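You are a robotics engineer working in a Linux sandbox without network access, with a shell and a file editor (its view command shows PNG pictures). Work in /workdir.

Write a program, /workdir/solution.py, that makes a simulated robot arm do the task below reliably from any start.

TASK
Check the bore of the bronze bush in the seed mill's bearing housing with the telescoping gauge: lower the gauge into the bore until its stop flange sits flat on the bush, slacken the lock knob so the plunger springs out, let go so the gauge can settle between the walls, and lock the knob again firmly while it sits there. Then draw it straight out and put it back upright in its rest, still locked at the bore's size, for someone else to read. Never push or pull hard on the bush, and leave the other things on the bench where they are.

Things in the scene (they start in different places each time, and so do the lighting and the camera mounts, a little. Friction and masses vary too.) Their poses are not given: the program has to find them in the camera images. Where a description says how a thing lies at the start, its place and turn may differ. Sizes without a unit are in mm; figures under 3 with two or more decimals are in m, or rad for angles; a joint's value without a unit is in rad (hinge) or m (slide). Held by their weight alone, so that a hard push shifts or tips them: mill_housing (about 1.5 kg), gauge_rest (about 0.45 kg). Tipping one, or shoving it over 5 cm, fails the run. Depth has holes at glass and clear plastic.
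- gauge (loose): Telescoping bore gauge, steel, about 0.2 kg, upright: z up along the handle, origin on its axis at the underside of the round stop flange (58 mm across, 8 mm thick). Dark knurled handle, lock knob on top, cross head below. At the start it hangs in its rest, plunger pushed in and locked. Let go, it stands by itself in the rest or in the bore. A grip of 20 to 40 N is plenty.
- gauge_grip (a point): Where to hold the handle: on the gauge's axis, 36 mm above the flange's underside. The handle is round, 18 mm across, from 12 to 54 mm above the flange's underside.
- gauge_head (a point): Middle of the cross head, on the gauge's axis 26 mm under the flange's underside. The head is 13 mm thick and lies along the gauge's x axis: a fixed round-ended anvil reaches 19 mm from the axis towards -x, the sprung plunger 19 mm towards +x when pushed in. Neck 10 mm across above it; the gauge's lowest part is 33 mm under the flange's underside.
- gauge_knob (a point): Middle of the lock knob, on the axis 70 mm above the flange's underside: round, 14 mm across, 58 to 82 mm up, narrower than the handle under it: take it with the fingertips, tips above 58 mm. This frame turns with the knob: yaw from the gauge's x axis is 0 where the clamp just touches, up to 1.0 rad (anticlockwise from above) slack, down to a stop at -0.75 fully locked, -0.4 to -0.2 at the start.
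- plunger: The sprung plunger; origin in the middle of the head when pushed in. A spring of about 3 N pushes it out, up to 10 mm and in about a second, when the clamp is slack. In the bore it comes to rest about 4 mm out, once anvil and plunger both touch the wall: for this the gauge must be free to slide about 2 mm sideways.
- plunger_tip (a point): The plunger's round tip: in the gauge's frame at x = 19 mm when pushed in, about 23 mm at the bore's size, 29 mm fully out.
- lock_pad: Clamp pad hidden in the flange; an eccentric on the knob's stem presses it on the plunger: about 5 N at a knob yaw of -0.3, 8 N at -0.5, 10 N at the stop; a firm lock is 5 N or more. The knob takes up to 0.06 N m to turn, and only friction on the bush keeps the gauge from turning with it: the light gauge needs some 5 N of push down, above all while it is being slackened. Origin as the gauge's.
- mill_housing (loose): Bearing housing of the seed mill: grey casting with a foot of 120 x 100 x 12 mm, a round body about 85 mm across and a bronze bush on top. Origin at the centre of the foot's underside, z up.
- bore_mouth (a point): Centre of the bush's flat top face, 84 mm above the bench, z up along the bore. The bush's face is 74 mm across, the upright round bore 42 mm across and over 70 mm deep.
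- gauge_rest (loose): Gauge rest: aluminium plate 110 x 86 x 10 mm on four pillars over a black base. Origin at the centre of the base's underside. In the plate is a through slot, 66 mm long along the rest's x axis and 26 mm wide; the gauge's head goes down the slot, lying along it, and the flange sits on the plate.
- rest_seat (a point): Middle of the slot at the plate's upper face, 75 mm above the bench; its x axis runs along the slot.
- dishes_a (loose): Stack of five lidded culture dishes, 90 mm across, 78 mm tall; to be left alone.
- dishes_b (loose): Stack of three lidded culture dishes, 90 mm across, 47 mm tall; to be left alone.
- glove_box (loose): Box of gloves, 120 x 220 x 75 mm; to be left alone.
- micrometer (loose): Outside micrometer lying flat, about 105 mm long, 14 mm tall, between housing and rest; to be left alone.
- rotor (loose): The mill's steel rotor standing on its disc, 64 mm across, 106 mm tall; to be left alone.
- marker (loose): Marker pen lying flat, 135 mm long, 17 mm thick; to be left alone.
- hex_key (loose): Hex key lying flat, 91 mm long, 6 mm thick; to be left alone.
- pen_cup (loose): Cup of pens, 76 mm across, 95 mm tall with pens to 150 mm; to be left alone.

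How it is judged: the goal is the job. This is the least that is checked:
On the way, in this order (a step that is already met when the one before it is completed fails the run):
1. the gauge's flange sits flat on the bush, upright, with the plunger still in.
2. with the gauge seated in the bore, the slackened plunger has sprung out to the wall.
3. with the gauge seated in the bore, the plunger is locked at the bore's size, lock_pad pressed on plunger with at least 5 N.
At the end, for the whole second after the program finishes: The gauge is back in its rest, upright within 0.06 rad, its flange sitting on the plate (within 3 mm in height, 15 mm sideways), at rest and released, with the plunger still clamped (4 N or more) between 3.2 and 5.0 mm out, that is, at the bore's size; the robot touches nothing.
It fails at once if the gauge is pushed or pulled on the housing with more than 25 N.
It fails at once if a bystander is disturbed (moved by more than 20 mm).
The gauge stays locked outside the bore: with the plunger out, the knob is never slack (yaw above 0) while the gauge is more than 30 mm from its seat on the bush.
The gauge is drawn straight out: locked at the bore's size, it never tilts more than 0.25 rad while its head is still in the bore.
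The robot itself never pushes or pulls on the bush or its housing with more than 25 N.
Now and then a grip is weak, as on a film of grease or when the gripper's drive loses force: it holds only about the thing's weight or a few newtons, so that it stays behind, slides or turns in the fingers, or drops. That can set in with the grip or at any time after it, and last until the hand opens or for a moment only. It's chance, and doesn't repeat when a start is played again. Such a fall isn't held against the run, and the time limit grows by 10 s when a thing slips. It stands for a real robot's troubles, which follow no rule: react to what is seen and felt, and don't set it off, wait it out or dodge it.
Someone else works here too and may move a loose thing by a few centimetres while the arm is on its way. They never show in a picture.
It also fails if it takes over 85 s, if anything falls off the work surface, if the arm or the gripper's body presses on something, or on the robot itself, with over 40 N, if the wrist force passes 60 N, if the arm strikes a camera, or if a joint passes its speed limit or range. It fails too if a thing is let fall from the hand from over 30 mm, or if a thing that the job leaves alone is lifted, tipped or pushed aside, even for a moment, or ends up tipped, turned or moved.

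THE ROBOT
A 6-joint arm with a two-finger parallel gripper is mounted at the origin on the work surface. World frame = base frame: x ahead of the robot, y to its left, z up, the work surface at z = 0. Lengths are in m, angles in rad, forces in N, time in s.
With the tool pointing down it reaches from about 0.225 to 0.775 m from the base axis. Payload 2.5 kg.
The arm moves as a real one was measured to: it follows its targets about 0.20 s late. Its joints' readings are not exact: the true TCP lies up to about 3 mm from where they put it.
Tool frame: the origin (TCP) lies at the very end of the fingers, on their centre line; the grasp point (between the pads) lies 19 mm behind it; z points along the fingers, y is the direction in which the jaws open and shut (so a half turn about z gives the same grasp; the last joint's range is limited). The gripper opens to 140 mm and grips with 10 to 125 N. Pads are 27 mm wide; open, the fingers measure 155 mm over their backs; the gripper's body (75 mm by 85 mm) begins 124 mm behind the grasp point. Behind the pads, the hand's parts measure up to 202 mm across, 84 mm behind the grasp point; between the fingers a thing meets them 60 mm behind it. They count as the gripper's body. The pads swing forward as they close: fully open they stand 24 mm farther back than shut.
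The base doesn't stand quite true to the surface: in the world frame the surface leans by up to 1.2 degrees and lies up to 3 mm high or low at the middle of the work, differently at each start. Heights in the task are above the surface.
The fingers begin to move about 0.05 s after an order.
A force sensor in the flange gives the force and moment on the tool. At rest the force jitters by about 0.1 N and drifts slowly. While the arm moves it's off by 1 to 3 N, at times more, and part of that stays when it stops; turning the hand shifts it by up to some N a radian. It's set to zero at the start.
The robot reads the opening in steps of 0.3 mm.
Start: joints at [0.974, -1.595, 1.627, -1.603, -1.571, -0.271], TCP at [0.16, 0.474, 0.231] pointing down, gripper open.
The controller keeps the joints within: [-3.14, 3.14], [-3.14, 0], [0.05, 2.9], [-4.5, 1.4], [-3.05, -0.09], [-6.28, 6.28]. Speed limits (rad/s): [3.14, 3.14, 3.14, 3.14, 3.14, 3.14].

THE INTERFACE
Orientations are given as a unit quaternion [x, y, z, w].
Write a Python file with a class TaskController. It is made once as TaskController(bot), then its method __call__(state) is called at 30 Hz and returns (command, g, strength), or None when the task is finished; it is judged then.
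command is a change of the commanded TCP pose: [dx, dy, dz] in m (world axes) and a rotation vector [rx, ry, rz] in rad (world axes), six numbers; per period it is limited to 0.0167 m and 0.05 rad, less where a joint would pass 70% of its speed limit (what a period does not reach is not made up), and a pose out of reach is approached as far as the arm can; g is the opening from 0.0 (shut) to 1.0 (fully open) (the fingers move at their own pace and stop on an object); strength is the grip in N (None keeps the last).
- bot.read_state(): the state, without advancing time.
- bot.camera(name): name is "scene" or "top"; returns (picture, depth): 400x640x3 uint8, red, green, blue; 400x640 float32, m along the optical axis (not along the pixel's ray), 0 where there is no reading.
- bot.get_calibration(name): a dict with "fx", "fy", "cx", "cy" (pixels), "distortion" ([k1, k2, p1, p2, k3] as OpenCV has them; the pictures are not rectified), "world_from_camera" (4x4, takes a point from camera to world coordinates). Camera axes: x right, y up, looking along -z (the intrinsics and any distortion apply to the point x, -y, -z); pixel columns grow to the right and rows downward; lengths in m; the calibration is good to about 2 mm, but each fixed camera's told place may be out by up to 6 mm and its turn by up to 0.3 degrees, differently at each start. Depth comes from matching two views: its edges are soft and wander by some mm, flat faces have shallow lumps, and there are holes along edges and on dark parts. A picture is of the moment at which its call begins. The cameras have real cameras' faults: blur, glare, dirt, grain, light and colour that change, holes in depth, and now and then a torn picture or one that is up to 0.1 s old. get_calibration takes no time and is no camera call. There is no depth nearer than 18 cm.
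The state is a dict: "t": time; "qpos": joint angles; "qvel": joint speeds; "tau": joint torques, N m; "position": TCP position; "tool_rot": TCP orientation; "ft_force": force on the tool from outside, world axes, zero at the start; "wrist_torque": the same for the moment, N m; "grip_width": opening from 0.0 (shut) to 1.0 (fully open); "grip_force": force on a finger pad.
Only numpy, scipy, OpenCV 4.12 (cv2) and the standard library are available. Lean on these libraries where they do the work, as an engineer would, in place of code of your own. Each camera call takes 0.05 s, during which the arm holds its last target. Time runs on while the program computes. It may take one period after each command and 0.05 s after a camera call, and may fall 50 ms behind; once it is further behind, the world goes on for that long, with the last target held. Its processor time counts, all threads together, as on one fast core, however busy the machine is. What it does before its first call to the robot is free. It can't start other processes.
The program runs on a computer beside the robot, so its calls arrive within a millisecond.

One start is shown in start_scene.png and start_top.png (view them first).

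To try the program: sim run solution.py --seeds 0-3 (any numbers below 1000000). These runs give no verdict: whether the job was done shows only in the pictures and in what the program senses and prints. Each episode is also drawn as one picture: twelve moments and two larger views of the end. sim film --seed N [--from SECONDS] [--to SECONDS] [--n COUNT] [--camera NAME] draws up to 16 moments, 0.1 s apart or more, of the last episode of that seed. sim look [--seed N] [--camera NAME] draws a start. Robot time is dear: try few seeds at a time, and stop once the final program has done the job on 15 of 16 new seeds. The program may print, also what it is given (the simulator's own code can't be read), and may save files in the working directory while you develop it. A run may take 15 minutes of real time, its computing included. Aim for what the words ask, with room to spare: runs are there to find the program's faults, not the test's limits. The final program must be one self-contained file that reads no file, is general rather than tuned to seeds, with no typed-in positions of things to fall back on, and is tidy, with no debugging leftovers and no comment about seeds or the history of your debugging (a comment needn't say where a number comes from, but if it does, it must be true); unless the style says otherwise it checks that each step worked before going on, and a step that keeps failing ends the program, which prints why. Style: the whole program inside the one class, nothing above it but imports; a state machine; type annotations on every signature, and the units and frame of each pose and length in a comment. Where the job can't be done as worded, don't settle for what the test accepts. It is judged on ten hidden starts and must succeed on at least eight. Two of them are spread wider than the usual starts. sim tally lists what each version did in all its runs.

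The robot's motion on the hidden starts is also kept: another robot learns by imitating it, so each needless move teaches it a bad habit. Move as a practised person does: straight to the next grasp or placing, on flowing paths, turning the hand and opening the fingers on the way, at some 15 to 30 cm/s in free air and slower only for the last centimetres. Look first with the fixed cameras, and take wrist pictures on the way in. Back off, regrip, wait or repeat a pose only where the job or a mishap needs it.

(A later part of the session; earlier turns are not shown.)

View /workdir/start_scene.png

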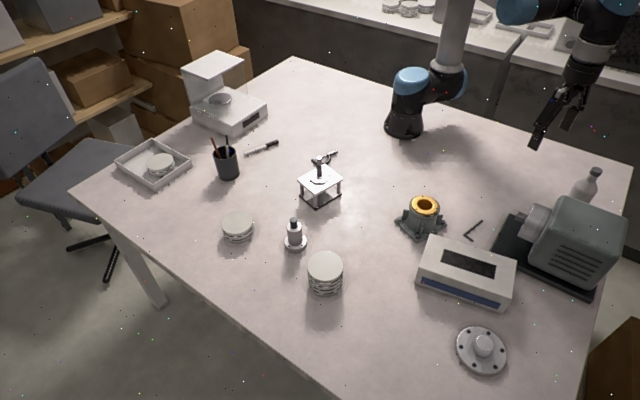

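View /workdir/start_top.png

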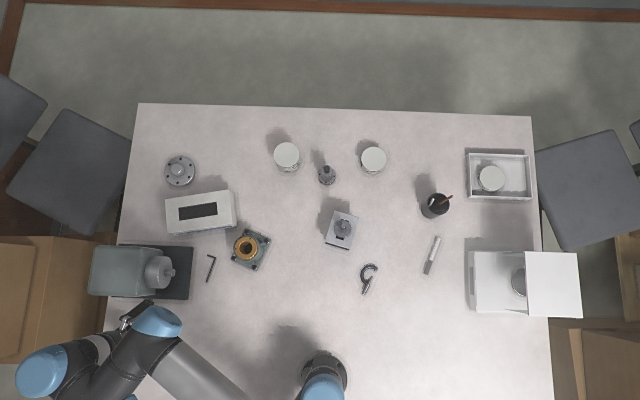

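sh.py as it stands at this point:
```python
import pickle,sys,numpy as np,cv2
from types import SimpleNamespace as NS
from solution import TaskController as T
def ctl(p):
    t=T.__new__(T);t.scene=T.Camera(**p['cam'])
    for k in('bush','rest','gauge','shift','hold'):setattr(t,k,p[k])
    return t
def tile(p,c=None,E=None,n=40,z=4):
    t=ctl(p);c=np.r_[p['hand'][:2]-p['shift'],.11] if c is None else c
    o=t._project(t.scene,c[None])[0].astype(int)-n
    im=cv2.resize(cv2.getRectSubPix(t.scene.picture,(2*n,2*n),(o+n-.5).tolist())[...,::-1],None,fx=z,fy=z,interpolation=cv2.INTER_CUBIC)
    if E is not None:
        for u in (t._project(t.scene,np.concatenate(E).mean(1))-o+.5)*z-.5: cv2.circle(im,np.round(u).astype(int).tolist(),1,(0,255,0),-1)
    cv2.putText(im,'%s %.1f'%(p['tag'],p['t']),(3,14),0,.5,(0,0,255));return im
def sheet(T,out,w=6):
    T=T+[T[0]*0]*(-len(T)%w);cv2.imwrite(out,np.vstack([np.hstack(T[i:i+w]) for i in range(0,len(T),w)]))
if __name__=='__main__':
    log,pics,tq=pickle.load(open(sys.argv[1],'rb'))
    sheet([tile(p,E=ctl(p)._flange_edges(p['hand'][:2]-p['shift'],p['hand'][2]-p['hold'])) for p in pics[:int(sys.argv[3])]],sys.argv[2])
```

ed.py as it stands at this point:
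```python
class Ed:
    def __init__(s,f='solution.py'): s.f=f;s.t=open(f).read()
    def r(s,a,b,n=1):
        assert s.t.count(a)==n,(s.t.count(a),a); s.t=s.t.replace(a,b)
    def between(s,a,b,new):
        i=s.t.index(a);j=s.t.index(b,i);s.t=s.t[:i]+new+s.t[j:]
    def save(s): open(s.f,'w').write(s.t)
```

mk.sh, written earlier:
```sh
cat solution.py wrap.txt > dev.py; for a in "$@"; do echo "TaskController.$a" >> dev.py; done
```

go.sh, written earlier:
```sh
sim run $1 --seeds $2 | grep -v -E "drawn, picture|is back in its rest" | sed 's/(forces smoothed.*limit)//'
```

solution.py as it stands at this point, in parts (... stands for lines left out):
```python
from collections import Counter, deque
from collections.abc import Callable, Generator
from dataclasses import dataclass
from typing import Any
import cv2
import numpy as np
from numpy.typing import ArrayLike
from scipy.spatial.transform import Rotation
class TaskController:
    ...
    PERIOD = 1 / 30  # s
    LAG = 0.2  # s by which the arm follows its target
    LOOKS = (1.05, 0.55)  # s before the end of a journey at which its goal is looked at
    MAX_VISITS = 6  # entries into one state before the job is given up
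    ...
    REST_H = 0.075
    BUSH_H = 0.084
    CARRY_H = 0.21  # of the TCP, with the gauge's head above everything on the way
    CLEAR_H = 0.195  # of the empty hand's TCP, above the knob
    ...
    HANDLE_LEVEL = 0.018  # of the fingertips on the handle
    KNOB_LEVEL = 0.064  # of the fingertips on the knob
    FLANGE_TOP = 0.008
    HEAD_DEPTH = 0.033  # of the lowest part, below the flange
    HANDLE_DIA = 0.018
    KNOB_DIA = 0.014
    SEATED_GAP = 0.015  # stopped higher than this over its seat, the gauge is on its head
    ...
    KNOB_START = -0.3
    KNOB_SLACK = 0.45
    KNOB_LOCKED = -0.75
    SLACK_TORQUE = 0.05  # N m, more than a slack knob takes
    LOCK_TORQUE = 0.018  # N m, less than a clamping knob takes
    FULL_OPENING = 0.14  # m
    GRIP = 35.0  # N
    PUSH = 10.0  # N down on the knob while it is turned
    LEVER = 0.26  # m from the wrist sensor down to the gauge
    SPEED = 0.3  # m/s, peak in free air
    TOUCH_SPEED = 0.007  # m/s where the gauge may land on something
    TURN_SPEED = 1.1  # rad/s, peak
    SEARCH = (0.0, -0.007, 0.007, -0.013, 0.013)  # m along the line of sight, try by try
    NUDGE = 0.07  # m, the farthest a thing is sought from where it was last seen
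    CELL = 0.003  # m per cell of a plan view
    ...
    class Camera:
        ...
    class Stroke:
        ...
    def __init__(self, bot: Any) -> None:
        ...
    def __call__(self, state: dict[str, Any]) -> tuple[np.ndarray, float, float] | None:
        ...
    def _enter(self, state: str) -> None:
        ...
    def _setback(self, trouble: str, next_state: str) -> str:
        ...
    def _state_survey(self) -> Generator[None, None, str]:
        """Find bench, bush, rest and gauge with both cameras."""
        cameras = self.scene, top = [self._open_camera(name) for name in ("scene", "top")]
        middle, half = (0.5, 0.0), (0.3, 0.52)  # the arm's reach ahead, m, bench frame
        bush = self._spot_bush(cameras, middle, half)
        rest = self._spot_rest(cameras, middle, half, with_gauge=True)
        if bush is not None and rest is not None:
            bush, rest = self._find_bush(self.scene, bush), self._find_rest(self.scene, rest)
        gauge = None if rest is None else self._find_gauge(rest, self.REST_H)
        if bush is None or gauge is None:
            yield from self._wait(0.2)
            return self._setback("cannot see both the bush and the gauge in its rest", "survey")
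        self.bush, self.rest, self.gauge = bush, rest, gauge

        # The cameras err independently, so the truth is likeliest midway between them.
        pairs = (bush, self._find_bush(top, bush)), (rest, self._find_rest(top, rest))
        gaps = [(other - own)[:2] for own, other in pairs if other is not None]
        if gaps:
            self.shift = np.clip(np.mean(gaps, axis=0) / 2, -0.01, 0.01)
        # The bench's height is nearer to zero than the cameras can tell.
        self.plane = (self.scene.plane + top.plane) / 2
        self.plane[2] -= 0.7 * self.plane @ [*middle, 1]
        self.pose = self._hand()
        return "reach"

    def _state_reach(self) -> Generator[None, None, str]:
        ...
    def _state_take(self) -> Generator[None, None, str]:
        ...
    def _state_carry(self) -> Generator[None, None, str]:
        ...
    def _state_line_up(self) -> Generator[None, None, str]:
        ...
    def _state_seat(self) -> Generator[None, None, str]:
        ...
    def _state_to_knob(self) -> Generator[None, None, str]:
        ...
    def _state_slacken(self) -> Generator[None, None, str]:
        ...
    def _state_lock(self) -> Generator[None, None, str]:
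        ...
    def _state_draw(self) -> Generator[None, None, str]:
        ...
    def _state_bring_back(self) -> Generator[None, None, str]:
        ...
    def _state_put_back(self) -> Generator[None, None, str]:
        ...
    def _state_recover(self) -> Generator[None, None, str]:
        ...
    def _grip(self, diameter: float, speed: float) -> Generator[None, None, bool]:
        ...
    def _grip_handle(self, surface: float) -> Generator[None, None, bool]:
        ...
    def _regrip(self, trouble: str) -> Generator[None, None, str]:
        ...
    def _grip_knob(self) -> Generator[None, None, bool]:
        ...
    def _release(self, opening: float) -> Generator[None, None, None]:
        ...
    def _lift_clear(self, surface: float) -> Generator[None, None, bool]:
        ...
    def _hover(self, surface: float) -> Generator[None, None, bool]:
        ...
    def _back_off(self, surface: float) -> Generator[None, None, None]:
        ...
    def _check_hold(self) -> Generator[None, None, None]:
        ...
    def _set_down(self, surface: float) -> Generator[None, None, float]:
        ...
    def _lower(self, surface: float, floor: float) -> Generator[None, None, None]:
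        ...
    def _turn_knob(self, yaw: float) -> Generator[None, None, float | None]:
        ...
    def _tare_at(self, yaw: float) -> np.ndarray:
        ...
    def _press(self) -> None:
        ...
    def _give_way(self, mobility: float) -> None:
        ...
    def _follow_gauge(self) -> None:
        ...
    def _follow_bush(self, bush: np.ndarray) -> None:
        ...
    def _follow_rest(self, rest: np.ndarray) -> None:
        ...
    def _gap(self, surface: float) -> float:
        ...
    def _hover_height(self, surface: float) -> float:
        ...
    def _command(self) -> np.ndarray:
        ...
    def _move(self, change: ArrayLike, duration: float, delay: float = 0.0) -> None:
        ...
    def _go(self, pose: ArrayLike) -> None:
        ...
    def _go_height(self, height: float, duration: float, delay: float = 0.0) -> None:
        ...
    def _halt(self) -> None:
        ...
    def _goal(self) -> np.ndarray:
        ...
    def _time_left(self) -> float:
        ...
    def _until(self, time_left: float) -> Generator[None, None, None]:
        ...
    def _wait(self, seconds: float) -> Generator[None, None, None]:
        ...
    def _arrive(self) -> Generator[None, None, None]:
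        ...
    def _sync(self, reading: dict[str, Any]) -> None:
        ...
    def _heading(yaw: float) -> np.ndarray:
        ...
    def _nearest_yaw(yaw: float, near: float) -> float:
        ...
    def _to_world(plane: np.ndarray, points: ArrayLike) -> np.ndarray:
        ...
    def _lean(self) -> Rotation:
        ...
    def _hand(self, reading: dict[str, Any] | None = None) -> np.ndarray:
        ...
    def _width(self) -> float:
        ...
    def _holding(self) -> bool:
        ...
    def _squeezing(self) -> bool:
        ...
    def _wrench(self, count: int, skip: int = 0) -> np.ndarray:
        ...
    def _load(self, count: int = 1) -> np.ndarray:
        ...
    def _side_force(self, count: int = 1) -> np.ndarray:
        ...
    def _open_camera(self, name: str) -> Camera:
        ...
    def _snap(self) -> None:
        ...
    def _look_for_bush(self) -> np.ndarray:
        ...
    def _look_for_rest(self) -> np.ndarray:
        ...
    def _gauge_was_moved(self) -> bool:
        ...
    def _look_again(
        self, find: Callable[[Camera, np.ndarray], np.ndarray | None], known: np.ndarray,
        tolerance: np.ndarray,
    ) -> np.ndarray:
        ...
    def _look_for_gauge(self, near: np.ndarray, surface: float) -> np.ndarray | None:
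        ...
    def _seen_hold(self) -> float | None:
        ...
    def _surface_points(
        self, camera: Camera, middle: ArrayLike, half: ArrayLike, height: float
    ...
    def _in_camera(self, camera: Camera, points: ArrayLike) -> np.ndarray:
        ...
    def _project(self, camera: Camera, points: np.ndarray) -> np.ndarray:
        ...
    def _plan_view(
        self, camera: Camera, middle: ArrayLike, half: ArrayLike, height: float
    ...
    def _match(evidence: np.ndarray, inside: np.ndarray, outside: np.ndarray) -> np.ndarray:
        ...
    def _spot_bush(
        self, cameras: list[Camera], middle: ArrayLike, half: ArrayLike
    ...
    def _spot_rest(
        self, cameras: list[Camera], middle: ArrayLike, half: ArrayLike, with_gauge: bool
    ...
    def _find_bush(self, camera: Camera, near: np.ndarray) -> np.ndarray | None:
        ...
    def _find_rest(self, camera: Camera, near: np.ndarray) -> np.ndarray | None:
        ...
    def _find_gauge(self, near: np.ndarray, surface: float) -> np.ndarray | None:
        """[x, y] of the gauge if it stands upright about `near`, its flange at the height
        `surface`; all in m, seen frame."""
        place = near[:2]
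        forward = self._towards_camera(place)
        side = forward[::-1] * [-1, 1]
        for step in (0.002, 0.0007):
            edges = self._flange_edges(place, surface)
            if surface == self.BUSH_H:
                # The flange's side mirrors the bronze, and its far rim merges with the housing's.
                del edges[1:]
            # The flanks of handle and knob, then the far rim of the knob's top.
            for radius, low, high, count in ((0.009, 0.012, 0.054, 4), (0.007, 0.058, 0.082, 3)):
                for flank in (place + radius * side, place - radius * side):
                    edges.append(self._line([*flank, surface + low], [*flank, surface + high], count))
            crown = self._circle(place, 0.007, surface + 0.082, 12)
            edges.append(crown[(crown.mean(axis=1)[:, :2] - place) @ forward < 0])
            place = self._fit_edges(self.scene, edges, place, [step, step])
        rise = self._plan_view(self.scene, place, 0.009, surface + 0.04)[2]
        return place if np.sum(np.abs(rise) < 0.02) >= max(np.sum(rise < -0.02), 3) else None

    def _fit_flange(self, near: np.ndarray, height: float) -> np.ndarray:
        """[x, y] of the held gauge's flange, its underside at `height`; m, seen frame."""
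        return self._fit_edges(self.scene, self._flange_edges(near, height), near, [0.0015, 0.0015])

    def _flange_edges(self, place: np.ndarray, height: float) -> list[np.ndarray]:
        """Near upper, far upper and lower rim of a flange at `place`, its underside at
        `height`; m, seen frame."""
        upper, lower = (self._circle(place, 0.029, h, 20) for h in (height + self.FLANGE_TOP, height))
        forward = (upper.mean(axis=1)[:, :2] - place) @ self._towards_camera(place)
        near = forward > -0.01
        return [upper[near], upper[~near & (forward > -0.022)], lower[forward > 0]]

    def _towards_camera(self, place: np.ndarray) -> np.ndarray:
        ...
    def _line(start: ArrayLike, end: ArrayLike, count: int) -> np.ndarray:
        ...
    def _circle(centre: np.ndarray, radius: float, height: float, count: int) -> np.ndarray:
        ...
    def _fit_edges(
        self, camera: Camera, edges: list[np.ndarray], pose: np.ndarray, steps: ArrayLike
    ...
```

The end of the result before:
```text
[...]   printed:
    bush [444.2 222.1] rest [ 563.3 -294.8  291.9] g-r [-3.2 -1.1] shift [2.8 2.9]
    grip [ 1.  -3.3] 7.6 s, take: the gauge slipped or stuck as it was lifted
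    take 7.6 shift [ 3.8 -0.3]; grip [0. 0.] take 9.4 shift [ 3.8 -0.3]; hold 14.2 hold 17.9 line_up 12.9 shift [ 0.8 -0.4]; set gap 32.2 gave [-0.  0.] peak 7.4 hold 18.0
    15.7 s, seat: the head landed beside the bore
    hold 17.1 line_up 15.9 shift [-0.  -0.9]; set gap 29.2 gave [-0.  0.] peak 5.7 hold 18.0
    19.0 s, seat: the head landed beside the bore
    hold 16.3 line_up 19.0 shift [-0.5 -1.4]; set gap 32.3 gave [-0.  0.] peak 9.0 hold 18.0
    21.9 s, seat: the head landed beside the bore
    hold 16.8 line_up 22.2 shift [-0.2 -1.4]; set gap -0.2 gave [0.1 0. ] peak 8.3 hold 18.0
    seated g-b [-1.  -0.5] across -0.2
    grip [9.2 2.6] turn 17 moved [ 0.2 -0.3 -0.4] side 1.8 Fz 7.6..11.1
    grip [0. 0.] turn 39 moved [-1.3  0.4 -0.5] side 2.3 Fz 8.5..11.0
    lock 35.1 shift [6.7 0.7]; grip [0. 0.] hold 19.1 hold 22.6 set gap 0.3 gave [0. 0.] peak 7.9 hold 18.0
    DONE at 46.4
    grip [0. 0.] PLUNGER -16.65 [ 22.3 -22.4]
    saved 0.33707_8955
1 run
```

```bash
cd /workdir; python3 pl.py data/r_0.33707_8955.pkl 34 70 a.png; cat > t13.py <<'E'
from sh import *
import glob
np.set_printoptions(precision=1,suppress=True,linewidth=250)
log,pics,_=pickle.load(open('data/r_0.32476_8757.pkl','rb'));O=[]
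for p in pics[:3]:
    t=ctl(p);g=t._find_gauge(t.rest,.075);print((g-t.rest[:2])*1e3,t._find_rest(t.scene,t.rest)*1e3);O.append(tile(p,np.r_[t.rest[:2],.1],t._flange_edges(g,.075)+[t._circle(g,.007,.157,12)],n=26,z=8))
for p in [p for p in pics if p['tag']=='line_up'][:5]:
    t=ctl(p);h=p['hand'];f=t._fit_flange(h[:2]-t.shift,h[2]-.018)
    O.append(tile(p,np.r_[t.bush,.11],t._flange_edges(f,h[2]-.018)+[t._circle(t.bush,.037,.084,24)],n=26,z=8))
sheet(O,'b.png',4)
E
python3 t13.py
```

View /workdir/b.png

View /workdir/a.png

```text
[9.3 6.1] [535.8 158.2 -87.8]
[9.5 6.3] [535.8 158.  -87.8]
[9.7 6.4] [535.7 158.  -87.8]
```

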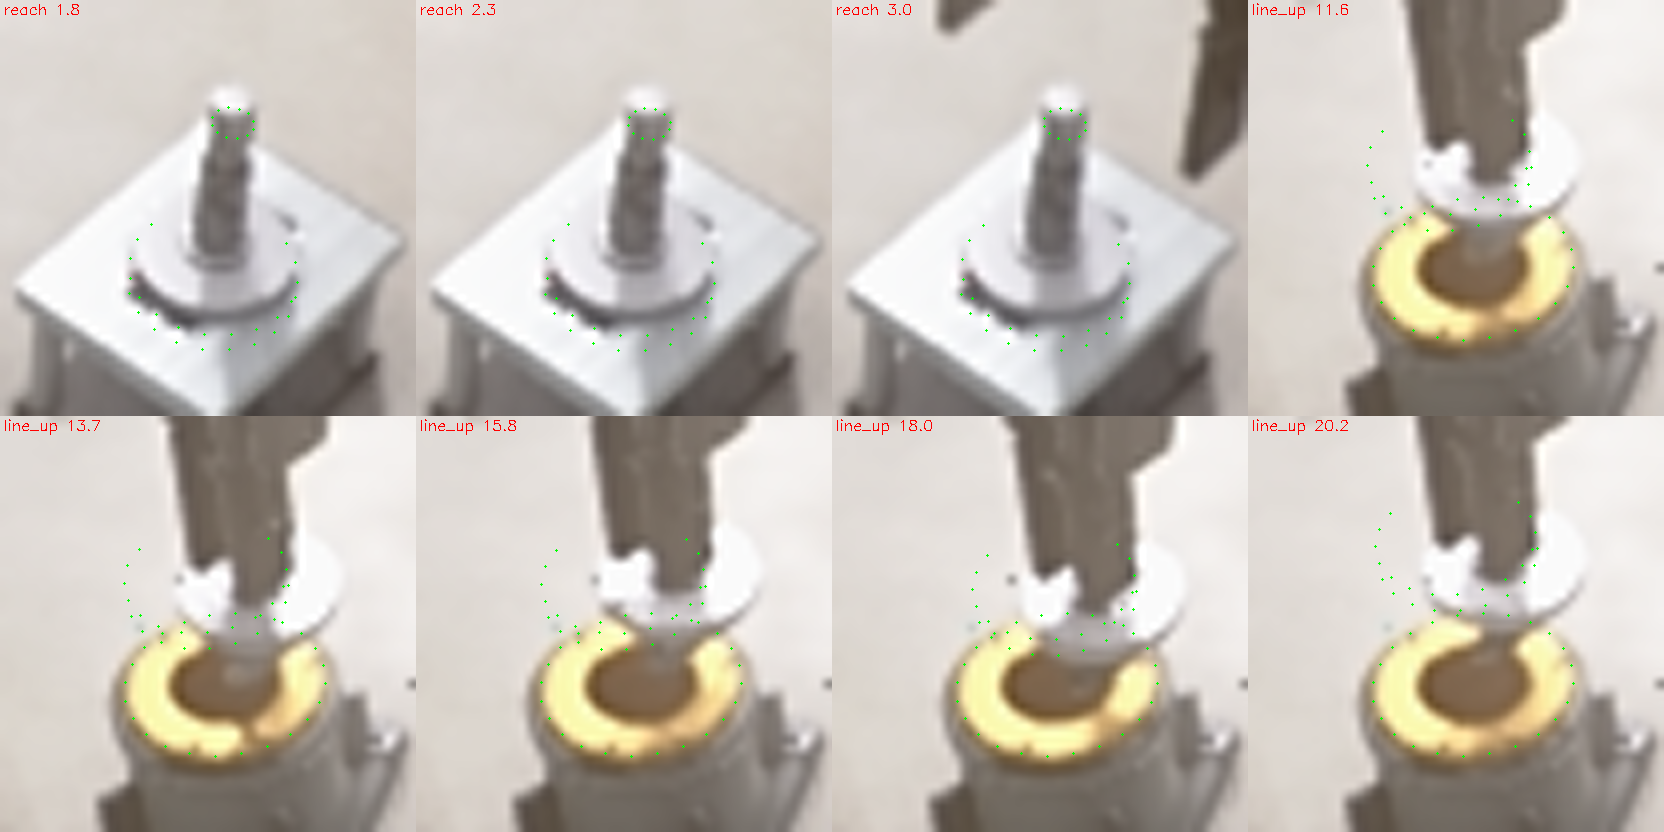

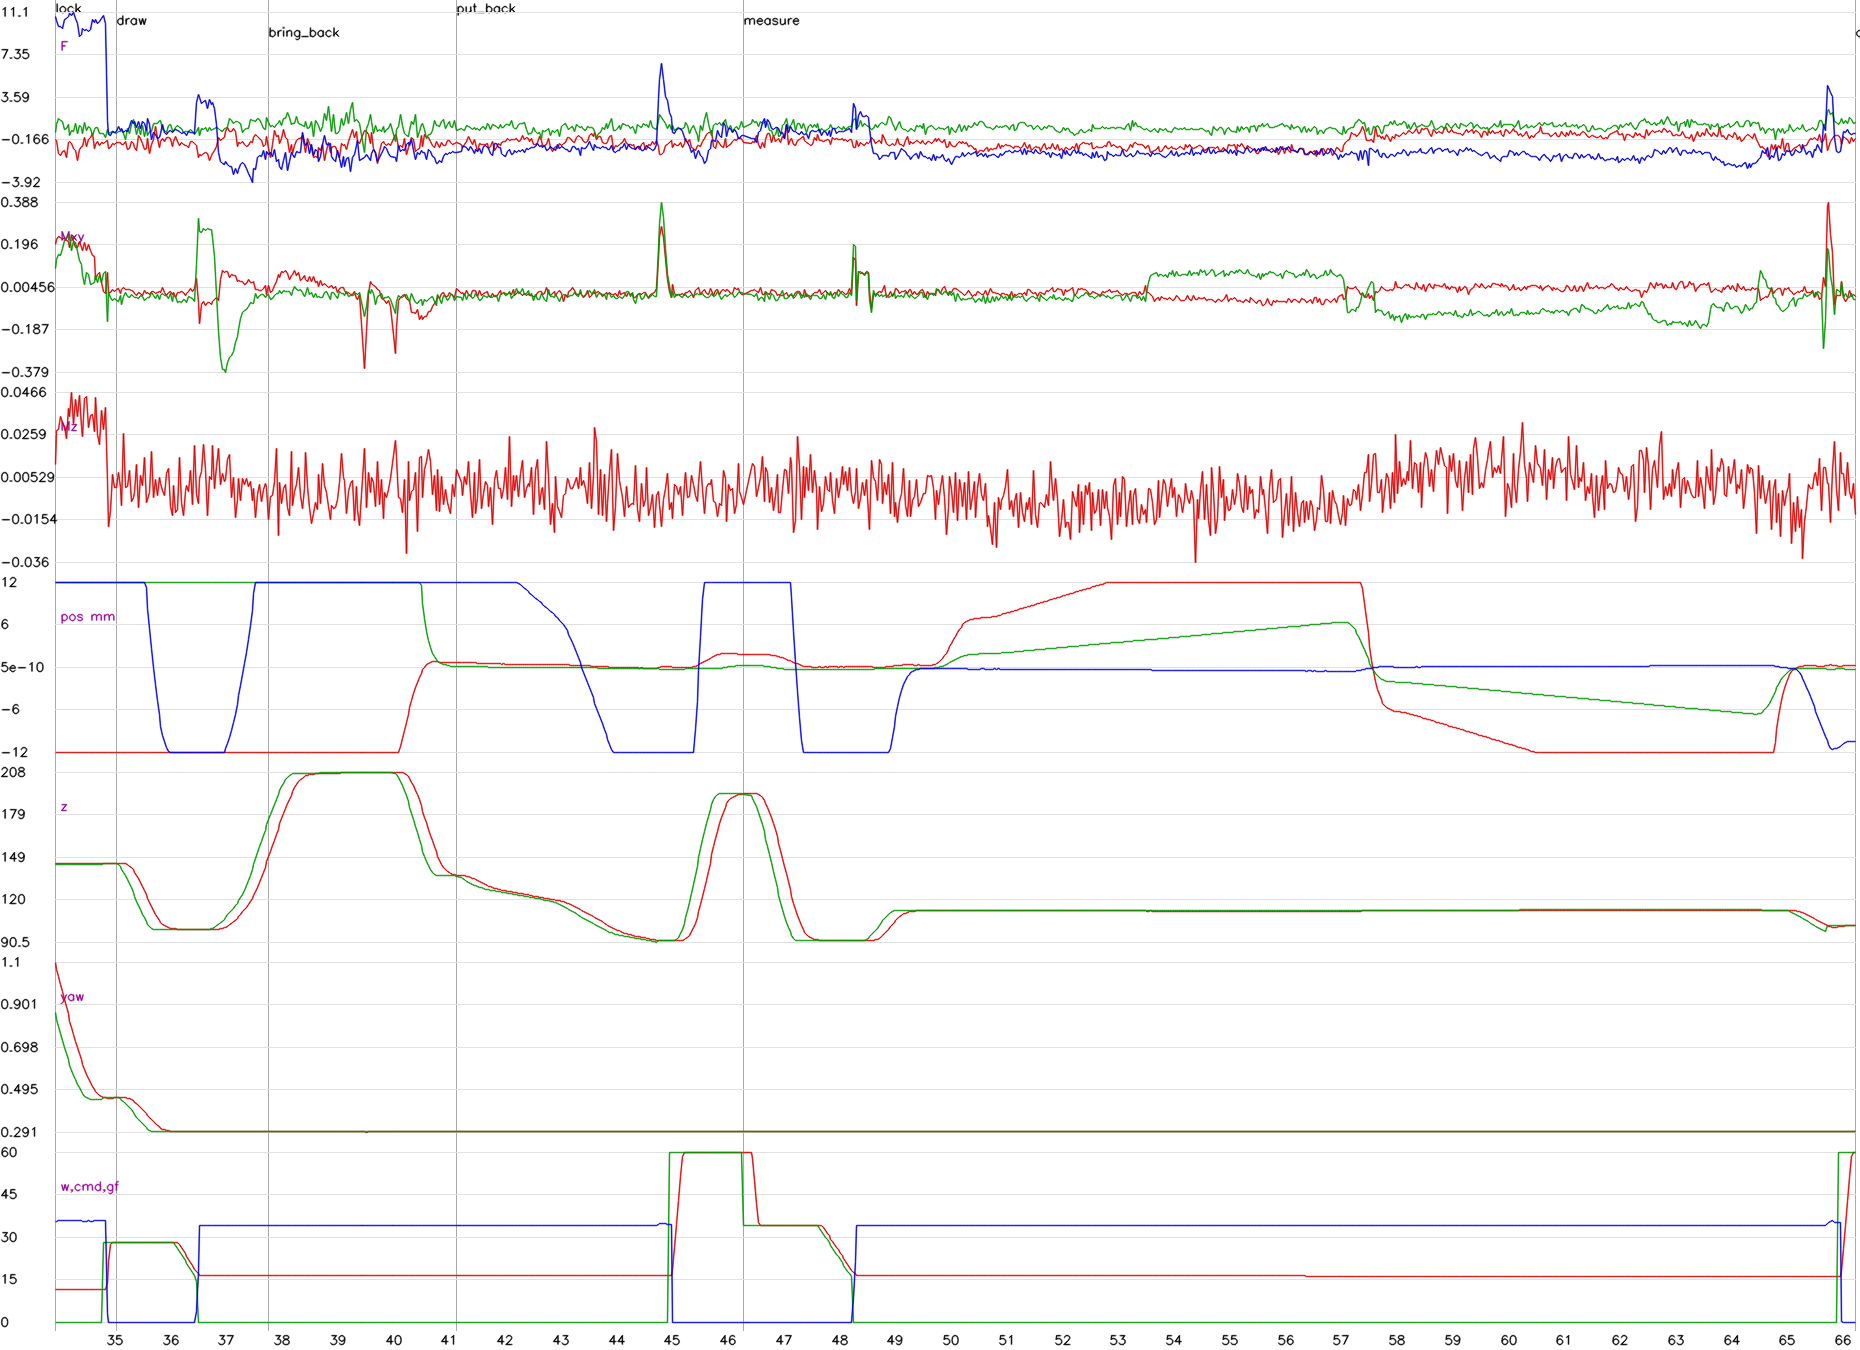

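```bash
cd /workdir; cat > t14.py <<'E'
from sh import *
import glob
np.set_printoptions(precision=1,suppress=True,linewidth=300)
def fit(t,place,s,knob,steps):
    v=t._towards_camera(place);side=v[::-1]*[-1,1]
    for step in steps:
        E=t._flange_edges(place,s)[:1 if s>.08 else 3]
        for r,lo,hi,n in((.009,.012,.054,4),(.007,.058,.082,3)):
            for fl in(place+r*side,place-r*side):E.append(t._line([*fl,s+lo],[*fl,s+hi],n))
        c=t._circle(place,.007,s+.082,12 if knob<3 else 8)
        if knob==1:E+=[c[(c.mean(1)[:,:2]-place)@v<0]]
        if knob>1:E+=[c]
        place=t._fit_edges(t.scene,E,place,[step,step])
    return place
R={};S=[];H=[]
for f in sorted(glob.glob('data/r_*.pkl')):
    log,pics,_=pickle.load(open(f,'rb'));R[f[7:14]]=pics[0];K=[p for p in pics if p['tag']=='to_knob']
    if not K or f[-8:-4]=='5995': continue
    t=ctl(K[0]);u=t._heading(t.rest[2]);a=[l for l in log if l['tag']=='slacken' and l['w']==0][0]['position'];b=[l for l in log if l['tag']=='lock'][-1]['position']
    S.append((K[0],u,min(2,-2-(b-a)[:2]@u*1e3)))
    p=[p for p in pics if p['tag'] in('carry','line_up')][-1];hs=[l for l in log if l['tag']=='seat'][-1]['pose']
    H.append((p,t._find_gauge(t.bush,.084)-.0009*t._towards_camera(t.bush)+p['hand'][:2]-hs[:2]))
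for k in(0,1,2,3):
    print('rest',k,np.array([(fit(t:=ctl(p),t.rest[:2],.075,k,(.002,.0007))-t.rest[:2])@t._towards_camera(t.rest[:2]) for p in R.values()])*1e3)
for k in(1,2,3):
    E=np.array([(fit(t:=ctl(p),t.bush,.084,k,(.002,.0007))-t.bush)@u*1e3-x for p,u,x in S]);print('seat',k,E,E.mean(),E.std())
def spot(t,a,h):
    cells,_,rise=t._plan_view(t.scene,a,.07,h+.006);r=np.hypot(*np.mgrid[-14:15,-14:15])*.003
    ev=1.*(abs(rise)<.012)-(rise<-.02)
    sc=t._match(ev,abs(r-.024)<.005,abs(r-.036)<.005);i=np.unravel_index(sc.argmax(),sc.shape);return cells[i]
for n,fn in(('dead',lambda t,a,h:a),('edge',lambda t,a,h:t._fit_flange(a,h)),('depth',spot),('depth+edge',lambda t,a,h:t._fit_flange(spot(t,a,h),h)),('avg+edge',lambda t,a,h:t._fit_flange((a+spot(t,a,h))/2,h))):
    E=[]
    for p,tr in H:
        t=ctl(p);h=p['hand'];v=t._towards_camera(tr);e=(fn(t,h[:2]-t.shift,h[2]-.018)-tr)*1e3;E.append([e@v,e@(v[::-1]*[-1,1])])
    E=np.array(E);print(n,E.mean(0),E.std(0),'\n',E.T)
E
python3 t14.py
```

```text
rest 0 [ 3.  -5.9  3.9 -4.   0.4  0.9 -4.3 -5.1 -1.2  7.7  3.5  1.7 -2.9  4.6 -2.3 -0.1  4.4 -4.3  3.8 -2.4 -0.8  3.  -2.7  3.9 -2.8]
rest 1 [ 3.   1.8  2.   3.2  0.4  1.   1.7 -3.7 -0.3 11.   3.2  2.  -2.7  3.4 -2.1  0.7  4.3 -3.4  3.5 -1.5 -0.7  2.3 -2.6  4.   7. ]
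rest 2 [ 2.9 -1.   2.1  3.5  0.4  1.   1.7 -3.6 -0.2  1.5  3.3  2.2 -2.6  3.3 -2.   0.7  4.2 -3.7  3.6 -0.5 -0.6  2.4 -2.5  4.1 -2.4]
rest 3 [ 2.9 -1.8  3.5  3.2  0.4  1.   1.6 -4.  -0.2  1.6  3.2  1.9 -2.6  3.4 -2.1  0.4  4.3 -3.6  4.6 -1.5 -0.6  2.3 -2.5  3.9 -2.7]
seat 1 [ 1.   0.4  0.5  0.1  1.1  0.3  1.2  0.8  2.4  3.4  0.3  0.6  1.3  1.6  0.2  0.3  2.2  0.4  1.1 -0.1  1.3  0.6 -0.9] 0.8755180913784537 0.9051920283796294
seat 2 [ 1.2  0.6  0.3  0.1  1.5  0.2  1.1  0.9  3.1  4.7  0.5 -6.   1.4  1.5  0.2 -0.1  2.7  1.5  1.9  0.3  1.6  0.7 -1.5] 0.8045926185259175 1.8883731338433571
seat 3 [ 0.9  0.6  0.3 -0.   1.2  0.1  1.   0.8  2.5  4.6  0.6 -5.8  1.6  1.7  0.2  0.   2.6  1.2  1.7  0.3  1.2  0.4 -1.2] 0.7227676832994695 1.800343462811113
dead [-0.1 -0.3] [3.3 2.2] 
 [[ -2.4   6.   -6.2   0.1   1.7   5.   -0.1   1.1  -0.1   0.    3.5 -10.3   1.1  -2.    0.5  -3.2  -0.7  -0.1   1.2  -0.7  -0.8   2.9   2. ]
 [ -4.7  -3.6  -2.4   0.7   1.8   1.5  -3.5  -1.4   4.    4.1   0.6  -0.5  -1.1  -0.6  -0.   -0.9  -0.8  -0.7   0.6  -0.9   2.8  -0.4  -2.4]]
edge [-0.8 -0.3] [2.  0.5] 
 [[ 3.3  1.4 -0.1 -0.2 -1.1  0.6 -4.  -0.4  2.4 -4.1 -1.  -2.5 -2.3 -1.9  0.2  1.2 -4.7 -0.5 -0.1 -3.5 -0.   0.5 -0.8]
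 [-1.2 -0.2  0.3  0.5  0.5 -0.2 -0.9 -1.4 -0.2 -0.1 -0.4 -0.1 -0.1 -0.5  0.1 -0.6 -0.5 -0.3 -0.1 -0.3 -1.8 -0.4 -0.1]]
depth [ 1.5 -1. ] [2.3 2.1] 
 [[ 0.6  1.7 -0.7 -1.8  0.8  6.1  2.3  1.1  2.   2.   1.8  0.2  1.1  2.2 -3.3  1.1 -2.7  2.6  2.8  2.9  7.7  1.5  2. ]
 [ 0.5 -3.4  1.5  3.  -1.1 -2.6 -1.6 -1.4  1.8 -2.3 -1.9 -3.  -1.1 -0.9 -1.8 -0.7 -3.  -2.  -3.3  3.8  2.6 -3.1 -2.4]]
depth+edge [-0.5 -0.7] [2.4 2. ] 
 [[  3.6  -2.4  -0.   -0.2  -1.1   0.7  -4.   -0.4   2.5  -4.2  -1.   -1.8  -2.3  -1.7   0.2   0.9  -4.7   5.2  -0.1  -2.5   2.3   0.5  -0.8]
 [ -0.4  -1.6   0.4   0.5   0.5  -0.2  -0.9  -1.4  -0.1  -0.1  -0.4   0.   -0.1  -0.6   0.1  -0.6  -0.5 -10.   -0.1   0.6  -0.2  -0.4  -0.1]]
avg+edge [-0.9 -0.4] [2.  0.6] 
 [[ 3.6 -2.5 -0.  -0.2 -1.3  0.6 -4.  -0.4  2.4 -4.2 -1.  -1.8 -2.3 -1.7  0.2  0.9 -4.7 -0.5 -0.1 -3.5  0.   0.5 -0.8]
 [-0.4 -1.5  0.4  0.5  0.6 -0.2 -0.9 -1.4 -0.2 -0.2 -0.4  0.  -0.1 -0.6  0.1 -0.6 -0.5 -0.3 -0.1 -0.3 -1.7 -0.4 -0.1]]
```

```bash
cd /workdir; python3 - <<'E'
s=open('t14.py').read()
s=s[:s.index("for k in(0,1,2,3):")]
i=s.index("        c=t._circle");j=s.index("        place=t._fit")
s=s[:i]+"""        c=t._circle(place,.007,s+.082,8);f=(c.mean(1)[:,:2]-place)@v<0;E+=[c[f]]*knob[0]+[c[~f]]*knob[1]
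        if s>.08: E+=t._flange_edges(place,s)[:1]*knob[2]
        c=t._circle(place,.009,s+.054,8);E+=[c[(c.mean(1)[:,:2]-place)@v>0]]*knob[3]
"""+s[j:]
s+='''
for k in((2,1,0,0),(3,1,0,0),(1,1,1,0),(2,1,1,0),(3,2,1,0),(2,1,0,1),(2,1,1,1)):
    print('rest',k,np.array([(fit(t:=ctl(p),t.rest[:2],.075,k,(.0015,.0005))-t.rest[:2])@t._towards_camera(t.rest[:2]) for p in R.values()])*1e3)
    E=np.array([(fit(t:=ctl(p),t.bush,.084,k,(.0015,.0005))-t.bush)@u*1e3-x for p,u,x in S]);print('seat',k,E,'%.2f %.2f'%(E.mean(),E.std()))
'''
exec(s)
E
```

```text
rest (2, 1, 0, 0) [ 2.8  0.8 -1.5  3.2  0.4  1.1  1.7 -3.5  0.2  1.4  3.   2.1 -2.5  3.3 -1.9  0.6  4.2 -3.3  4.4 -0.5 -0.6  2.2 -2.5  3.8 -2.8]
seat (2, 1, 0, 0) [ 0.9  0.5  0.5 -0.1  1.1  0.6  1.2  1.   2.6  3.7  0.7 -0.5  1.6  1.8  0.3  0.2  2.3  1.2  1.6  0.   1.3  0.8 -1.1] 0.96 1.02
rest (3, 1, 0, 0) [ 2.8  0.9 -1.3  3.3  0.5  1.2  1.7 -3.1  0.3  1.4  3.   2.2 -2.5  3.2 -1.9  0.7  4.2  1.1  4.4  7.2 -0.4  2.2 -2.5  3.8 -2.8]
seat (3, 1, 0, 0) [ 0.9 -0.9  0.7 -0.   1.1  0.6  1.2  1.1  2.6  3.6  0.7 -0.9  1.6  1.5  0.3  0.2  2.3  1.2  1.6 -0.2  1.4  1.2 -1. ] 0.89 1.08
rest (1, 1, 1, 0) [ 2.8 -1.9  3.5  3.2  0.5  1.   1.5 -4.1 -0.3  1.5  3.2  2.  -2.6  3.5 -2.1  0.4  4.3 -3.5  5.4 -1.5 -0.7  2.2 -2.5  3.9 -2.7]
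seat (1, 1, 1, 0) [ 0.9  0.7  0.3 -0.   1.2  0.   1.1  0.6  2.6  5.6  0.1  0.5  1.7  1.9  0.1  2.6  2.6  0.7  1.5  0.5  1.3 -0.2 -1.4] 1.07 1.35
rest (2, 1, 1, 0) [ 2.8  0.8 -1.5  3.2  0.4  1.1  1.7 -3.5  0.2  1.4  3.   2.1 -2.5  3.3 -1.9  0.6  4.2 -3.3  4.4 -0.5 -0.6  2.2 -2.5  3.8 -2.8]
seat (2, 1, 1, 0) [ 0.9  0.7  0.4 -0.   1.2  0.1  1.1  0.7  2.4  5.2  0.1 -0.1  1.7  1.8  0.2  0.3  2.4  0.7  1.4  0.3  1.3  0.3 -1.4] 0.95 1.24
rest (3, 2, 1, 0) [ 2.8  0.7 -1.4  4.   0.4  1.1  1.7 -3.1  0.3  1.2  3.   2.2 -2.4  3.3 -1.6  0.8  4.2  1.2  5.4  7.2 -0.3  2.1 -2.3  4.  -2.6]
seat (3, 2, 1, 0) [ 0.8  0.6  0.4 -0.1  1.1  0.6  1.1  0.9  2.6  4.5  0.5 -0.4  1.7  1.8  0.3  0.2  2.7  1.2  1.6  0.1  1.3  0.8 -1.3] 1.00 1.17
rest (2, 1, 0, 1) [ 2.9  0.8 -1.4  3.7  0.3  1.1  1.7 -2.4  0.3  1.6  2.9  2.  -2.3  3.6 -1.4  0.7  4.   1.1  1.4 -0.3 -0.2  2.1 -2.6  3.8 -2.2]
seat (2, 1, 0, 1) [ 1.   0.6  0.5 -0.2  1.   0.8  1.2  0.9  2.4  3.5  0.9 -5.4  1.1  1.1  0.1  0.1  2.2  1.1  1.7 -0.   1.4  0.8 -0.9] 0.69 1.58
rest (2, 1, 1, 1) [ 2.9  0.8 -1.4  3.7  0.3  1.1  1.7 -2.4  0.3  1.6  2.9  2.  -2.3  3.6 -1.4  0.7  4.   1.1  1.4 -0.3 -0.2  2.1 -2.6  3.8 -2.2]
seat (2, 1, 1, 1) [ 1.   0.6  0.5 -0.1  1.   0.5  1.1  0.8  2.4  3.8  0.5  0.   1.3  1.4  0.1  0.2  2.5  0.9  1.5  0.2  1.4  0.3 -1.2] 0.89 1.00
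```

```bash
cd /workdir; python3 - <<'E'
from ed import Ed
e=Ed()
e.r("for step in (0.002, 0.0007):","for step in (0.0015, 0.0005):")
e.r("""surface + 0.082, 12)
            edges.append(crown[(crown.mean(axis=1)[:, :2] - place) @ forward < 0])""","""surface + 0.082, 8)
            edges += [crown, crown[(crown.mean(axis=1)[:, :2] - place) @ forward < 0]]""")
e.r("then the far rim of the knob's top.","then the knob's top, whose outline counts double.")
e.between("    def _fit_flange(","    def _flange_edges(",'''    def _fit_flange(self, expected: np.ndarray, height: float) -> np.ndarray:
        """[x, y] of the held gauge's flange, its underside at `height`; m, seen frame."""
        cells, _, rise = self._plan_view(self.scene, expected, 0.07, height + 0.006)
        radius = np.hypot(*np.mgrid[-14:15, -14:15]) * self.CELL
        level = 1.0 * (np.abs(rise) < 0.012) - (rise < -0.02)
        scores = self._match(level, np.abs(radius - 0.024) < 0.005, np.abs(radius - 0.036) < 0.005)
        allowed = np.linalg.norm(cells - expected, axis=2) < 0.02
        column, row = cv2.minMaxLoc(scores, allowed.astype(np.uint8))[3]
        rough = (cells[row, column] + expected) / 2
        return self._fit_edges(self.scene, self._flange_edges(rough, height), rough, [0.0015] * 2)

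''')
e.r('''        cameras = self.scene, top = [self._open_camera(name) for name in ("scene", "top")]
''','''        self.scene, top = self._open_camera("scene"), self._open_camera("top")
        cameras = [self.scene, top]
''')
e.save()
E
sh mk.sh; (cat dev.py inj.txt; echo "MODE=('take','slack','draw','rest2')") > inj22.py; sh go.sh inj22.py 22;  (cat dev.py; sed 's/<.11/<.06/' inj.txt; echo "MODE=('slide',)") > inj24.py; sh go.sh inj24.py 24; sh go.sh dev.py 26-33
```

```text
seed 22: ran (55.56 s, 0.29 s of it while the program computed)
  peaks : {'wrist_N': 10.2, 'joint_speed': 0.34}
  printed:
    bush [ 636.5 -124. ] rest [535.8 158.2 -87.8] g-r [1.1 1. ] shift [ 2.6 -3.4]
    grip [0.1 1.3] INJECT take 5.6
    hold None hold 62.5 hold 63.2 hold 61.6 7.1 s, take: the gauge slipped or stuck as it was lifted
    take 7.1 shift [ 2.8 -2.2]; grip [0. 0.] take 9.6 shift [ 2.8 -2.1]; hold 15.8 hold 20.2 line_up 11.9 shift [ 3.5 -4.8]; set gap 0.7 gave [0. 0.] peak 6.5 hold 18.0
    seated g-b [1.1 1.1] across 1.2
    grip [ 2.1 -0.2] INJECT slack 19.9
    turn None moved [-0.3 -0.4 -1. ] side 2.0 Fz 8.3..9.2
    20.1 s, slacken: the fingers slipped on the knob
    grip [-0.5  0.1] turn 12 moved [-0.9  0.2 -0.6] side 1.9 Fz 8.6..10.6
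    grip [0. 0.] turn 25 moved [-0.4 -0.  -0.6] side 2.2 Fz 8.1..10.8
    lock 27.8 shift [ 4.2 -5.6]; INJECT rest2 27.8
    grip [0. 0.] INJECT draw 29.4
    hold 62.7 hold 64.3 hold 64.1 hold 63.7 31.2 s, draw: the gauge slipped or stuck as it was drawn
    grip [0. 0.] MOVED bring_back [ 30.1 -20.  200. ] hold 22.4 hold 19.3 set gap 0.3 gave [0. 0.] peak 9.5 hold 18.0
    DONE at 41.6
    grip [0. 0.] PLUNGER 4.18 [ 11.6 -12.2]
    saved 0.32476_9768
1 run
seed 24: ran (52.98 s, 0.28 s of it while the program computed)
  peaks : {'wrist_N': 10.51, 'joint_speed': 0.46}; upsets: ['mill_housing was moved 35 mm at 7.5 s']
  printed:
    bush [ 469.8 -215.7] rest [ 554.1  100.3 -419.6] g-r [1.6 0.2] shift [-2.9  2.8]
    grip [1.4 3.1] take 6.4 shift [-1.5  5.9]; INJECT slide 7.2
    MOVED carry [-31.3 -14.1] hold 35.6 hold 32.6 hold 32.8 hold 33.5 hold 31.1 hold 33.9 hold 32.8 hold 13.9 line_up 9.9 shift [-0.4  4.9]; set gap 32.5 gave [-0.1  0. ] peak 6.2 hold 32.8
    13.0 s, seat: the head landed beside the bore
    hold 32.1 hold 33.2 hold 29.3 hold 33.2 line_up 13.3 shift [-0.2  4.6]; set gap 2.8 gave [ 0. -0.] peak 7.7 hold 32.8
    seated g-b [3.1 2. ] across -3.1
    grip [ 3.6 -1.7] turn 13 moved [-0.8 -2.4 -0.4] side 2.3 Fz 7.8..11.5
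    grip [-2.   0.7] turn 36 moved [-0.7  1.4 -0.4] side 2.0 Fz 7.7..11.1
    lock 28.6 shift [-4.8 -2.5]; grip [0. 0.] hold 17.0 hold 18.0 set gap 0.7 gave [0. 0.] peak 8.7 hold 18.0
    DONE at 38.9
    grip [0. 0.] PLUNGER 3.96 [ 13.8 -10.2]
    saved 0.31696_9833
1 run
seed 26: ran (45.76 s, 0.24 s of it while the program computed)
  peaks : {'wrist_N': 10.14, 'joint_speed': 0.34}
  printed:
    bush [ 530.  -149.5] rest [645.5 113.8 126.7] g-r [3.2 0.6] shift [-4.4 -2.8]
    grip [ 0.8 -6.5] take 6.7 shift [-3.5 -9.3]; hold 20.8 hold 18.4 line_up 8.9 shift [-2.4 -7. ]; set gap 0.3 gave [-0. -0.] peak 8.8 hold 18.0
    seated g-b [3.2 3.1] across 2.7
    grip [-0.8 -0.1] turn 23 moved [-0.2 -1.5 -0.4] side 2.6 Fz 8.1..11.5
    grip [-1.7 -0.3] turn 52 moved [-0.3  0.2 -0.5] side 1.9 Fz 8.4..10.6
    lock 21.9 shift [-4.8 -9. ]; grip [0. 0.] hold 19.8 hold 18.5 set gap 0.4 gave [0. 0.] peak 7.0 hold 18.0
    DONE at 31.8
    grip [0. 0.] PLUNGER 4.07 [ 13.5 -10.4]
    saved 0.35101_9897
seed 27: ran (48.43 s, 0.27 s of it while the program computed)
  peaks : {'wrist_N': 10.62, 'joint_speed': 0.34}; upsets: ['mill_housing was moved 32 mm at 2.0 s']
  printed:
    bush [490.1 200.6] rest [ 680.5 -142.   411.2] g-r [4.1 0.2] shift [-0.2 -3.6]
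    grip [-0.3  0.7] take 7.9 shift [-0.5 -2.9]; MOVED carry [-27.9  18.2] hold 16.6 hold 16.2 line_up 10.7 shift [-2.5  2.9]; set gap 0.9 gave [1.7 0.1] peak 11.1 hold 18.0
    seated g-b [1.7 4.9] across 3.8
    grip [-6.6 -2.8] turn 21 moved [-0.2 -2.3 -0.4] side 2.5 Fz 8.1..11.4
    grip [-0.9 -0.4] turn 46 moved [ 1.3 -1.  -0.5] side 2.4 Fz 8.2..11.7
    lock 23.7 shift [-6.3 -3.3]; grip [0. 0.] hold 14.6 hold 14.9 set gap 0.3 gave [0. 0.] peak 7.6 hold 18.0
    DONE at 34.4
    grip [0. 0.] PLUNGER 3.84 [ 12.  -12.2]
    saved 0.30535_9897
seed 28: ran (45.8 s, 0.28 s of it while the program computed)
  peaks : {'wrist_N': 10.74, 'joint_speed': 0.34}
  printed:
    bush [536.8 153. ] rest [588.9 -82.  465.8] g-r [5.6 3.9] shift [-1.  -0.7]
    grip [ 4.1 -8.2] take 7.0 shift [ 3.1 -8.9]; hold 18.3 hold 18.3 line_up 9.1 shift [ 6.6 -5.4]; set gap -0.2 gave [0. 0.] peak 7.9 hold 18.0
    seated g-b [-0.1 -0.1] across 0.0
    grip [-7.7 -3.7] turn 21 moved [-0.8  0.1 -0.4] side 2.1 Fz 7.7..10.6
    grip [-0.4 -0.2] turn 51 moved [ 0.3 -0.2 -0.5] side 1.7 Fz 8.0..11.2
    lock 22.0 shift [-1.3 -9.4]; grip [0. 0.] hold 19.0 hold 16.0 set gap 0.3 gave [-0.  0.] peak 8.3 hold 18.0
    DONE at 31.8
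    grip [0. 0.] PLUNGER 4.14 [ 11.4 -12.4]
    saved 0.32839_9896
seed 29: ran (48.03 s, 0.28 s of it while the program computed)
  peaks : {'wrist_N': 11.09, 'joint_speed': 0.34}
  printed:
    bush [440.6 159.5] rest [ 614.2 -112.5 -130.9] g-r [-0.1  2.5] shift [-2.2  1.8]
    grip [-0.1 -0.8] take 7.5 shift [-2.3  1. ]; hold 18.2 hold 17.0 line_up 9.8 shift [-0.3  1.4]; set gap -0.2 gave [0. 0.] peak 9.2 hold 18.0
    seated g-b [0.9 0.3] across 0.5
    grip [-2.6  0.4] turn 18 moved [-1.2  0.2 -0.4] side 2.5 Fz 8.0..11.3
    grip [-1.3  0.1] turn 23 moved [ 0.2 -1.  -0.5] side 2.0 Fz 8.1..10.8
    lock 22.7 shift [-4.3  1.1]; grip [0. 0.] 24.7 s, draw: the gauge slipped or stuck as it was drawn
    grip [0. 0.] hold 21.2 hold 18.5 set gap 2.4 gave [0. 0.] peak 8.2 hold 18.0
    DONE at 34.0
    grip [0. 0.] PLUNGER 3.96 [ 10.2 -13.9]
    saved 0.34534_9901
seed 30: ran (46.02 s, 0.27 s of it while the program computed)
  peaks : {'wrist_N': 10.7, 'joint_speed': 0.48}
  printed:
    bush [536.5 100.8] rest [ 472.8 -151.7 -388.5] g-r [2.1 1. ] shift [-3.  -2.2]
    grip [-1.7 -4.2] take 7.2 shift [-4.8 -6.4]; hold 20.3 hold 18.5 line_up 9.3 shift [-2.9 -4. ]; set gap 0.6 gave [-0.  0.] peak 10.0 hold 18.0
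    seated g-b [1.7 1.3] across -1.9
    grip [ 0.7 -0.3] turn 10 moved [-0.7 -0.9 -0.5] side 2.2 Fz 7.9..11.1
    grip [-1.5  0.5] turn 36 moved [-0.3 -0.1 -0.5] side 1.7 Fz 8.1..11.5
    lock 22.1 shift [-4.1 -4.8]; grip [0. 0.] hold 19.6 hold 19.1 set gap 0.3 gave [0. 0.] peak 10.4 hold 18.0
    DONE at 32.0
    grip [0. 0.] PLUNGER 4.07 [ 12. -12.]
    saved 0.30633_9953
seed 31: ran (47.88 s, 0.26 s of it while the program computed)
  peaks : {'wrist_N': 10.38, 'joint_speed': 0.45}; upsets: ['mill_housing was moved 18 mm at 9.1 s']
  printed:
    bush [ 628.9 -155.7] rest [ 591.5  115.7 -327.6] g-r [-0.3  0.1] shift [3.3 1. ]
    grip [-0.3 -0.8] 6.2 s, take: the gauge slipped or stuck as it was lifted
    take 6.2 shift [3.1 0.2]; grip [0. 0.] take 8.0 shift [3.1 0.2]; hold 20.9 MOVED line_up [ 0.7 18.1] hold 20.0 line_up 11.0 shift [2.2 0.2]; set gap 0.4 gave [0. 0.] peak 7.3 hold 18.0
    seated g-b [1.7 2.4] across -2.8
    grip [-2.5  0.9] turn 4 moved [-1.4 -1.2 -0.5] side 2.0 Fz 7.9..11.1
    grip [-1.7  0.5] turn 40 moved [ 0.  -0.7 -0.6] side 1.7 Fz 8.2..10.8
    lock 24.1 shift [-2.7 -0.6]; grip [0. 0.] hold 20.3 hold 20.1 set gap 0.3 gave [-0.  0.] peak 8.7 hold 18.0
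    DONE at 34.0
    grip [0. 0.] PLUNGER 4.17 [ 13.3 -10.6]
    saved 0.29726_9956
seed 32: ran (48.06 s, 0.24 s of it while the program computed)
  peaks : {'wrist_N': 9.59, 'joint_speed': 0.34}
  printed:
    bush [ 612.3 -183.1] rest [462.  245.8 161.7] g-r [ 0.  -2.4] shift [0.7 4.2]
    grip [ 0.8 -4.9] take 5.6 shift [ 1.5 -0.7]; hold 17.7 hold 19.5 line_up 8.5 shift [-0.3 -1.9]; set gap 1.0 gave [0. 0.] peak 7.6 hold 18.0
    seated g-b [1.2 1.3] across 1.1
    grip [2.6 0.4] turn 14 moved [-0.1 -0.7 -0.5] side 1.9 Fz 7.9..11.0
    grip [-2.  -0.5] turn 46 moved [-0.8  0.6 -0.5] side 1.7 Fz 8.2..10.8
    lock 21.6 shift [-0.1 -2.4]; grip [0. 0.] hold 19.2 hold 20.6 set gap 5.2 gave [-0.  0.] peak 8.2 hold 18.0
    DONE at 34.1
    grip [0. 0.] PLUNGER 4.12 [14.3 -9.6]
    saved 0.32474_9955
seed 33: ran (52.87 s, 0.23 s of it while the program computed)
  peaks : {'wrist_N': 19.37, 'joint_speed': 0.34}; upsets: ['mill_housing was moved 18 mm at 3.6 s']
  printed:
    bush [506.7 -87.4] rest [495.3  98.3  42.3] g-r [-0.5 -0.9] shift [ 0.2 -1.4]
    grip [ 0.1 -1.7] take 6.3 shift [ 0.3 -3.1]; MOVED carry [18.1  3. ] hold 21.4 hold 24.7 hold 24.8 hold 23.8 hold 25.8 hold 27.2 hold 26.2 hold 27.3 line_up 9.3 shift [ 0.2 -3. ]; set gap -3.3 gave [-0.  0.] peak 8.9 hold 27.2
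    seated g-b [0.5 0.8] across 0.7
    grip [0.8 0. ] turn 11 moved [-0.2 -0.4 -0.4] side 1.9 Fz 8.3..11.5
    grip [-1.3 -0.1] turn 41 moved [-0.7  0.4 -0.5] side 1.8 Fz 8.4..10.7
    lock 24.6 shift [-0.7 -3.4]; grip [0. 0.] hold 18.1 hold 19.0 set gap 0.1 gave [0. 0.] peak 10.2 hold 18.0
    DONE at 34.4
    grip [0. 0.] PLUNGER -8.84 [ 21.2 -15.6]
    saved 0.35986_9981
8 run
```

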